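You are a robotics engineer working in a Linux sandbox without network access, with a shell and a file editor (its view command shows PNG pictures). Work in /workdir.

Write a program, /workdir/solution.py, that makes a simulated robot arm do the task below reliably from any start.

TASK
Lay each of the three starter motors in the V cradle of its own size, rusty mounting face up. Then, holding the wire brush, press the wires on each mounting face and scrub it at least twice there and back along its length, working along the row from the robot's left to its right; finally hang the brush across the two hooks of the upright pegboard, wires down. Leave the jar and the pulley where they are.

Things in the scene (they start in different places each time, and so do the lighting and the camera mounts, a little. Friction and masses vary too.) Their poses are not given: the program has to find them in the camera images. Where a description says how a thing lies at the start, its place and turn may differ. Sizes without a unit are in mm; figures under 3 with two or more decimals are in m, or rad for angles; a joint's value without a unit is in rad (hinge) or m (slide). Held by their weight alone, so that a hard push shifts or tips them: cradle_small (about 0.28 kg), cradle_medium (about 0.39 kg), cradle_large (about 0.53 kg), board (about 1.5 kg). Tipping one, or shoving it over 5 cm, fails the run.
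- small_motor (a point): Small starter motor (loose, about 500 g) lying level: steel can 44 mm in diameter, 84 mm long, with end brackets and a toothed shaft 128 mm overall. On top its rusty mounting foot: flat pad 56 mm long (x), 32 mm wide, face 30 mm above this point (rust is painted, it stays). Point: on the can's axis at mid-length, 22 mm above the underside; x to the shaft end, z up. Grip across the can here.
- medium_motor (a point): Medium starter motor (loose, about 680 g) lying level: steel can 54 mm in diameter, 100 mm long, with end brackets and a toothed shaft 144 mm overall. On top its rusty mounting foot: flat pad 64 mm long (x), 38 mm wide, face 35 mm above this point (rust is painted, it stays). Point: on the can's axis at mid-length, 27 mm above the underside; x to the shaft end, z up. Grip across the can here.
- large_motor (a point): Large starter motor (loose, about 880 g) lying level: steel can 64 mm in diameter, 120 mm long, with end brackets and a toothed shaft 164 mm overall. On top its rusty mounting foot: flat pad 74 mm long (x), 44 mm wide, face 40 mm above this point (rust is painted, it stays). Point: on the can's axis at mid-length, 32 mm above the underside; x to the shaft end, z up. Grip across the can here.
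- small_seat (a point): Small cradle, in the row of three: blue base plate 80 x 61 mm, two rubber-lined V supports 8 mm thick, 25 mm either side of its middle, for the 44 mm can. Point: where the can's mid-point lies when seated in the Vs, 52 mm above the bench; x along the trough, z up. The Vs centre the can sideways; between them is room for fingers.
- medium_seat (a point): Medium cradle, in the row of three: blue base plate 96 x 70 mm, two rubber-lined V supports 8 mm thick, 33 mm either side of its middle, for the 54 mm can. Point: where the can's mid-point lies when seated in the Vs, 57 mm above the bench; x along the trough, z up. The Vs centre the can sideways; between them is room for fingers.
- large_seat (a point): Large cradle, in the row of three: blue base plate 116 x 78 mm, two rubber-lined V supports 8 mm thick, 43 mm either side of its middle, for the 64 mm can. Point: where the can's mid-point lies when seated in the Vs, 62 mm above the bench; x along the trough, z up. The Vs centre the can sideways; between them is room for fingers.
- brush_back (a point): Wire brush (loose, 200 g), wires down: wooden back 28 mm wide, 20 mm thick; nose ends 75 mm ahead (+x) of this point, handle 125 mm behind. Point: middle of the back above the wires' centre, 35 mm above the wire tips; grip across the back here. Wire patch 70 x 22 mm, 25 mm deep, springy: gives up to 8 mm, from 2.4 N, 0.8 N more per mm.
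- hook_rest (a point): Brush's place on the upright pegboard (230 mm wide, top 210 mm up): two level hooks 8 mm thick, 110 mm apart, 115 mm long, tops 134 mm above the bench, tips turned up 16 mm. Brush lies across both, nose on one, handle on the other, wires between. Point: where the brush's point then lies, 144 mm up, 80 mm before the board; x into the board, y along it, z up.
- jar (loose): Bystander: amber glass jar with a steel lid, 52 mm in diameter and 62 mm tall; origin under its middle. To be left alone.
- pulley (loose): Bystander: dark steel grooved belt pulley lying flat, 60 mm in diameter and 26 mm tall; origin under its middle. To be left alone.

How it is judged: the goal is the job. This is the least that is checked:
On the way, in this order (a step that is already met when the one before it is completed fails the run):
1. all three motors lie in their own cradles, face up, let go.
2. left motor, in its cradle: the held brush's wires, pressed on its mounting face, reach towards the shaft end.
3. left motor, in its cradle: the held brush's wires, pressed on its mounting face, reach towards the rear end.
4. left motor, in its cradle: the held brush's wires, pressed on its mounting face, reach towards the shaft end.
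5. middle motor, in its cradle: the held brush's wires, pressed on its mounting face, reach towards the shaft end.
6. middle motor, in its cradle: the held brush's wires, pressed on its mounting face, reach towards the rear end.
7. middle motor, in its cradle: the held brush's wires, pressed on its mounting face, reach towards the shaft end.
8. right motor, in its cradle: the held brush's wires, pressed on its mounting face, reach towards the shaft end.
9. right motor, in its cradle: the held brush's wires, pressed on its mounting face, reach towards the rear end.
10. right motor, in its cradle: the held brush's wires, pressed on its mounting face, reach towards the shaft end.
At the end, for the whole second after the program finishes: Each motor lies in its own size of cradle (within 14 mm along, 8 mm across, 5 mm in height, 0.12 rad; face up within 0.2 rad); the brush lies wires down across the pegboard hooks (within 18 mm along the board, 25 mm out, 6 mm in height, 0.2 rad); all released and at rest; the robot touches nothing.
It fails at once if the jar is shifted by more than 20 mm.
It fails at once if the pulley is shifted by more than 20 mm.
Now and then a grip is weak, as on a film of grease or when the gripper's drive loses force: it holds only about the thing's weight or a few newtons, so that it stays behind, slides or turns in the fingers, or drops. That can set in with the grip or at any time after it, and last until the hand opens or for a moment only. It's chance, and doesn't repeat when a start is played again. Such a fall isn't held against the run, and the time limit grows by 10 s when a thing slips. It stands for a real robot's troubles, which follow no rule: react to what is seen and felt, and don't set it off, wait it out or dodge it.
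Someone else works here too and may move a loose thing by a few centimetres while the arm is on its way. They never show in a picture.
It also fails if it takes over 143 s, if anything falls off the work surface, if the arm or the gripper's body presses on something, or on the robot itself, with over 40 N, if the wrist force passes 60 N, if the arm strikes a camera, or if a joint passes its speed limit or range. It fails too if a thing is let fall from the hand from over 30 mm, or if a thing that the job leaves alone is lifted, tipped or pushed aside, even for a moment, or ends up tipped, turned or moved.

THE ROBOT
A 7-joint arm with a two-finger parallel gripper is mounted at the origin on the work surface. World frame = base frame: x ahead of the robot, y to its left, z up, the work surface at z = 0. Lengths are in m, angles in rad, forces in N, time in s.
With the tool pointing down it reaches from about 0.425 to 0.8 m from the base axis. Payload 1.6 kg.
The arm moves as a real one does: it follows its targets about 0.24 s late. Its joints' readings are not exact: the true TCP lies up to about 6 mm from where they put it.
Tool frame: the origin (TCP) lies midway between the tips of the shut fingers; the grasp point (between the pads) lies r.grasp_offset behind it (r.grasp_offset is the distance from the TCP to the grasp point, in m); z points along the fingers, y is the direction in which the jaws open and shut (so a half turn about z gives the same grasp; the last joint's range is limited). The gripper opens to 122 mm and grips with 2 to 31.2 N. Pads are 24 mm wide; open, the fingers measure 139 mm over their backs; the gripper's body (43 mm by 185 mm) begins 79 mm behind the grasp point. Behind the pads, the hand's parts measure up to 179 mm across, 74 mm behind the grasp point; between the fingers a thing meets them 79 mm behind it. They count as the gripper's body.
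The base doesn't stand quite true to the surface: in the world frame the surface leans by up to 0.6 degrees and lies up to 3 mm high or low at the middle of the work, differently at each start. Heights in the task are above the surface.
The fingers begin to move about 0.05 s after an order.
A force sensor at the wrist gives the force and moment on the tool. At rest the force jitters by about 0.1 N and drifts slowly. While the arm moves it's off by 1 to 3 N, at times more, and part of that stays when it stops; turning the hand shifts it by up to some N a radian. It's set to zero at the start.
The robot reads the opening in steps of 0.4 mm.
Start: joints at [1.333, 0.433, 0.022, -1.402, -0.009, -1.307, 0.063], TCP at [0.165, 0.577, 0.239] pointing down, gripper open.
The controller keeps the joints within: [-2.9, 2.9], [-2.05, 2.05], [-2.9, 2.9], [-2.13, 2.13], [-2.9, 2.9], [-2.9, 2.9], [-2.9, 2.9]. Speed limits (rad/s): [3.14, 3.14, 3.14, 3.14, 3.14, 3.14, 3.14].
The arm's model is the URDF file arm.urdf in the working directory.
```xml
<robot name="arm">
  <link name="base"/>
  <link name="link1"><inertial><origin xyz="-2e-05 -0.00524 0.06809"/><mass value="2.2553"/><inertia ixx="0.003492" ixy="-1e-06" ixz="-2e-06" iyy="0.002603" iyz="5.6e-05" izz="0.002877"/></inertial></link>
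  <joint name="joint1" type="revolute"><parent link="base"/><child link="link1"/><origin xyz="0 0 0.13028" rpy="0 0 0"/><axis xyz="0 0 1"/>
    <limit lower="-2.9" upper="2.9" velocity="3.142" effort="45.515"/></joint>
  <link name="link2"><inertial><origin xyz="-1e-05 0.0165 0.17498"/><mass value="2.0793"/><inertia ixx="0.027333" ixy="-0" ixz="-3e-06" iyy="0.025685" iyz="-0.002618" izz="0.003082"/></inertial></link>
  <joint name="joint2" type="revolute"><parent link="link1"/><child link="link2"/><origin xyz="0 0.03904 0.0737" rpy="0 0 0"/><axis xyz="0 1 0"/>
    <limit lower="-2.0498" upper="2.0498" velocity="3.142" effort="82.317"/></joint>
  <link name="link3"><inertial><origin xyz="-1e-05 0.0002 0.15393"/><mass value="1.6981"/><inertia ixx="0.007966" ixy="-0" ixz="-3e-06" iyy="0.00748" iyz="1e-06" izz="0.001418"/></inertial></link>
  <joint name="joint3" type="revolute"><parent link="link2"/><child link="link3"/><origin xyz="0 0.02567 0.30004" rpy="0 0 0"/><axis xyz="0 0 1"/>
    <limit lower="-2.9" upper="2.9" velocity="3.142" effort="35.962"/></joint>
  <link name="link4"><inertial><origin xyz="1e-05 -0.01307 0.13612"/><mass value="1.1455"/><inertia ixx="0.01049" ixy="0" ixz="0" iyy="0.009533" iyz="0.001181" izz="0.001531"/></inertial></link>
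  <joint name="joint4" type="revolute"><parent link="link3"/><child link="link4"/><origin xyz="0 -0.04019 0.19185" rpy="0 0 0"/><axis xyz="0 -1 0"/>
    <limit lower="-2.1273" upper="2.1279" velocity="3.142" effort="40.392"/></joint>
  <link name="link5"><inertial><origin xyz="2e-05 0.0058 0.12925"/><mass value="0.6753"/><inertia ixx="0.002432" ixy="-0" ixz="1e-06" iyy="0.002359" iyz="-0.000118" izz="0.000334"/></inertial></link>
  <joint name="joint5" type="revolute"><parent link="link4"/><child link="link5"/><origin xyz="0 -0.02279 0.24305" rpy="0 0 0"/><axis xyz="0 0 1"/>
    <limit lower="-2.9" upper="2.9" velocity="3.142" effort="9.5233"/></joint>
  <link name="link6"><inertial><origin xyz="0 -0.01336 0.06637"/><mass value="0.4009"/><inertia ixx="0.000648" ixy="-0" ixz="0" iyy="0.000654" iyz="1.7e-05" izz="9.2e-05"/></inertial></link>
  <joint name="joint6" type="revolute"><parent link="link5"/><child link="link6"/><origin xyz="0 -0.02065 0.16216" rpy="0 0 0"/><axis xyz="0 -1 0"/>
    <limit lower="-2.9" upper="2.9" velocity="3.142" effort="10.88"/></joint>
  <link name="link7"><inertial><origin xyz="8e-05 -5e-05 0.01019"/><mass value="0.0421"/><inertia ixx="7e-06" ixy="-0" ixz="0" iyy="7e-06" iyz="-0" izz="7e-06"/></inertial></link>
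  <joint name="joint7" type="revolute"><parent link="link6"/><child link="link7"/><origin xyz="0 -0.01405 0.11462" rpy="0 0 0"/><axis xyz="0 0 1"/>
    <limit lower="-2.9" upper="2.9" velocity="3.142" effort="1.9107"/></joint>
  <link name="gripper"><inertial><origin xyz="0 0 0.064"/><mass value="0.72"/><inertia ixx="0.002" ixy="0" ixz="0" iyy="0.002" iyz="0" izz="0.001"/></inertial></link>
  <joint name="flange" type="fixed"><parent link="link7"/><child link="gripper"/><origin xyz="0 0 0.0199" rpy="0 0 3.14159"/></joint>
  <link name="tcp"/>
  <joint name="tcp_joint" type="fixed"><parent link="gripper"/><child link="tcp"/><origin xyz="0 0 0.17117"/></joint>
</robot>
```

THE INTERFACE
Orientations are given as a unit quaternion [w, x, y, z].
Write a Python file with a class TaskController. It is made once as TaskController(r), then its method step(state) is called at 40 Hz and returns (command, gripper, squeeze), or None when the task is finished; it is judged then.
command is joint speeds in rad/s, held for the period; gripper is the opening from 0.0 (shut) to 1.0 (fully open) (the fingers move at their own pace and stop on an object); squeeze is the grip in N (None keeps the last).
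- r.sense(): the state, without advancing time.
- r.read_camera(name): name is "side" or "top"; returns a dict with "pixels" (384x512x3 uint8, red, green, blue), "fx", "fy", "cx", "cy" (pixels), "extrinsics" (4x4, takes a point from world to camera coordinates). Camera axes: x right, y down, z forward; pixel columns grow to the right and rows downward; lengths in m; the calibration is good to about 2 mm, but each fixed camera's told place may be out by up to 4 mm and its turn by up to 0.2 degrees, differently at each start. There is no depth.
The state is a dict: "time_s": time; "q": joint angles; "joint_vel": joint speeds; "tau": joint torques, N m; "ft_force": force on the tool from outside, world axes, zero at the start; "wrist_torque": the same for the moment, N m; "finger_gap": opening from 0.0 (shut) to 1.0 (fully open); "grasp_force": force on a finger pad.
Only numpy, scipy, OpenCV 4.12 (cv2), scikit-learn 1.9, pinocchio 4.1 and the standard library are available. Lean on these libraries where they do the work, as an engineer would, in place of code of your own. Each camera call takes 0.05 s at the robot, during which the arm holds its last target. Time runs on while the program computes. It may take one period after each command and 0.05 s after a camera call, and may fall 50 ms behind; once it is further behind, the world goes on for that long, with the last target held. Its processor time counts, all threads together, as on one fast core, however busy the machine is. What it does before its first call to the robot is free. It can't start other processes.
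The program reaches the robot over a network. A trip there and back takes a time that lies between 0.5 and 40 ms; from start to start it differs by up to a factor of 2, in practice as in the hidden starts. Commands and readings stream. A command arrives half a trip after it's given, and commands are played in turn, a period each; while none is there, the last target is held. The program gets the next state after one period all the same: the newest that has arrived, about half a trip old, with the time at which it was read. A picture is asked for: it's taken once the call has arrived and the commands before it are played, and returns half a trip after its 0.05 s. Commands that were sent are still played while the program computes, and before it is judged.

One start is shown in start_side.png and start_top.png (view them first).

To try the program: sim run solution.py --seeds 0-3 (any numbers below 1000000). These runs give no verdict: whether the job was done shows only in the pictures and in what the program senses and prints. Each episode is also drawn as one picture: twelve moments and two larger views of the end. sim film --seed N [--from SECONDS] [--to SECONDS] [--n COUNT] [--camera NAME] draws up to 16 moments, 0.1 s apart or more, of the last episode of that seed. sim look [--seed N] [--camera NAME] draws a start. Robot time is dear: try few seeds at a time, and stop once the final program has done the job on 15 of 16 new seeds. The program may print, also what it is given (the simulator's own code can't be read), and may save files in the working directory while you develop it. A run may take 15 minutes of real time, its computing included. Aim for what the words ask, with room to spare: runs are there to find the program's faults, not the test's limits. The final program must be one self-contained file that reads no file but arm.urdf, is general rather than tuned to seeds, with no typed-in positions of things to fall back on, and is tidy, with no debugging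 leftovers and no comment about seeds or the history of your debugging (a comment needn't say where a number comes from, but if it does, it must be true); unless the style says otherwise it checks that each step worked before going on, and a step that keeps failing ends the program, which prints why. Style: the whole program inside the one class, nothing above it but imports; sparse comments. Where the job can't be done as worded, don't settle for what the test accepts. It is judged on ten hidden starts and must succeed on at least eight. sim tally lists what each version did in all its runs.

View /workdir/start_side.png

View /workdir/start_top.png

```bash
cd /workdir; ls -la; cat arm.urdf | head -50; sim --help; sim run --help; sim look --help; sim film --help; nproc; python -V
```

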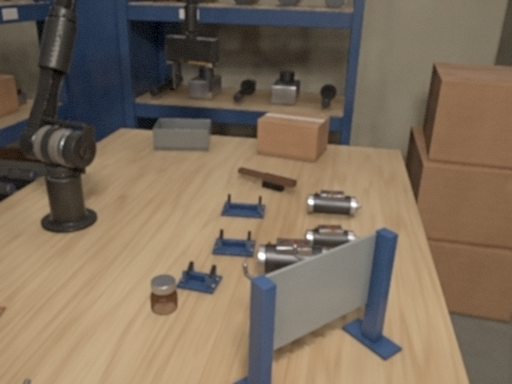

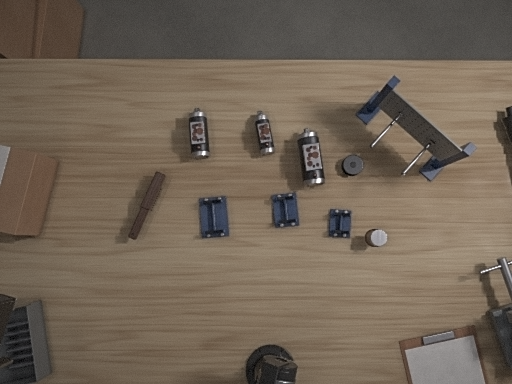

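```text
total 520
drwxr-xr-x  3 agent agent   4096 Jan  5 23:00 .
drwxr-xr-x 23 root  root    4096 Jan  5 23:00 ..
-rw-r--r--  1 agent agent   3451 Jan  1  1970 arm.urdf
drwxr-xr-x  2 agent agent   4096 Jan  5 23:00 pics
-rw-r--r--  1 agent agent 246228 Jan  1  1970 start_side.png
-rw-r--r--  1 agent agent 263689 Jan  1  1970 start_top.png
<robot name="arm">
  <link name="base"/>
  <link name="link1"><inertial><origin xyz="-2e-05 -0.00524 0.06809"/><mass value="2.2553"/><inertia ixx="0.003492" ixy="-1e-06" ixz="-2e-06" iyy="0.002603" iyz="5.6e-05" izz="0.002877"/></inertial></link>
  <joint name="joint1" type="revolute"><parent link="base"/><child link="link1"/><origin xyz="0 0 0.13028" rpy="0 0 0"/><axis xyz="0 0 1"/>
    <limit lower="-2.9" upper="2.9" velocity="3.142" effort="45.515"/></joint>
  <link name="link2"><inertial><origin xyz="-1e-05 0.0165 0.17498"/><mass value="2.0793"/><inertia ixx="0.027333" ixy="-0" ixz="-3e-06" iyy="0.025685" iyz="-0.002618" izz="0.003082"/></inertial></link>
  <joint name="joint2" type="revolute"><parent link="link1"/><child link="link2"/><origin xyz="0 0.03904 0.0737" rpy="0 0 0"/><axis xyz="0 1 0"/>
    <limit lower="-2.0498" upper="2.0498" velocity="3.142" effort="82.317"/></joint>
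  <link name="link3"><inertial><origin xyz="-1e-05 0.0002 0.15393"/><mass value="1.6981"/><inertia ixx="0.007966" ixy="-0" ixz="-3e-06" iyy="0.00748" iyz="1e-06" izz="0.001418"/></inertial></link>
  <joint name="joint3" type="revolute"><parent link="link2"/><child link="link3"/><origin xyz="0 0.02567 0.30004" rpy="0 0 0"/><axis xyz="0 0 1"/>
    <limit lower="-2.9" upper="2.9" velocity="3.142" effort="35.962"/></joint>
  <link name="link4"><inertial><origin xyz="1e-05 -0.01307 0.13612"/><mass value="1.1455"/><inertia ixx="0.01049" ixy="0" ixz="0" iyy="0.009533" iyz="0.001181" izz="0.001531"/></inertial></link>
  <joint name="joint4" type="revolute"><parent link="link3"/><child link="link4"/><origin xyz="0 -0.04019 0.19185" rpy="0 0 0"/><axis xyz="0 -1 0"/>
    <limit lower="-2.1273" upper="2.1279" velocity="3.142" effort="40.392"/></joint>
  <link name="link5"><inertial><origin xyz="2e-05 0.0058 0.12925"/><mass value="0.6753"/><inertia ixx="0.002432" ixy="-0" ixz="1e-06" iyy="0.002359" iyz="-0.000118" izz="0.000334"/></inertial></link>
  <joint name="joint5" type="revolute"><parent link="link4"/><child link="link5"/><origin xyz="0 -0.02279 0.24305" rpy="0 0 0"/><axis xyz="0 0 1"/>
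    <limit lower="-2.9" upper="2.9" velocity="3.142" effort="9.5233"/></joint>
  <link name="link6"><inertial><origin xyz="0 -0.01336 0.06637"/><mass value="0.4009"/><inertia ixx="0.000648" ixy="-0" ixz="0" iyy="0.000654" iyz="1.7e-05" izz="9.2e-05"/></inertial></link>
  <joint name="joint6" type="revolute"><parent link="link5"/><child link="link6"/><origin xyz="0 -0.02065 0.16216" rpy="0 0 0"/><axis xyz="0 -1 0"/>
    <limit lower="-2.9" upper="2.9" velocity="3.142" effort="10.88"/></joint>
  <link name="link7"><inertial><origin xyz="8e-05 -5e-05 0.01019"/><mass value="0.0421"/><inertia ixx="7e-06" ixy="-0" ixz="0" iyy="7e-06" iyz="-0" izz="7e-06"/></inertial></link>
  <joint name="joint7" type="revolute"><parent link="link6"/><child link="link7"/><origin xyz="0 -0.01405 0.11462" rpy="0 0 0"/><axis xyz="0 0 1"/>
    <limit lower="-2.9" upper="2.9" velocity="3.142" effort="1.9107"/></joint>
  <link name="gripper"><inertial><origin xyz="0 0 0.064"/><mass value="0.72"/><inertia ixx="0.002" ixy="0" ixz="0" iyy="0.002" iyz="0" izz="0.001"/></inertial></link>
  <joint name="flange" type="fixed"><parent link="link7"/><child link="gripper"/><origin xyz="0 0 0.0199" rpy="0 0 3.14159"/></joint>
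  <link name="tcp"/>
  <joint name="tcp_joint" type="fixed"><parent link="gripper"/><child link="tcp"/><origin xyz="0 0 0.17117"/></joint>
</robot>usage: sim [-h] {run,look,film,tally} ...

positional arguments:
  {run,look,film,tally}

options:
  -h, --help            show this help message and exit
usage: sim run [-h] [--seeds SEEDS] [--film] program

positional arguments:
  program

options:
  -h, --help     show this help message and exit
  --seeds SEEDS
  --film
usage: sim look [-h] [--seed SEED] [--camera CAMERA]

options:
  -h, --help       show this help message and exit
  --seed SEED
  --camera CAMERA
usage: sim film [-h] [--seed SEED] [--from START] [--to STOP] [--n N]
                [--camera CAMERA]

options:
  -h, --help       show this help message and exit
  --seed SEED
  --from START
  --to STOP
  --n N
  --camera CAMERA
4
Python 3.13.15
```

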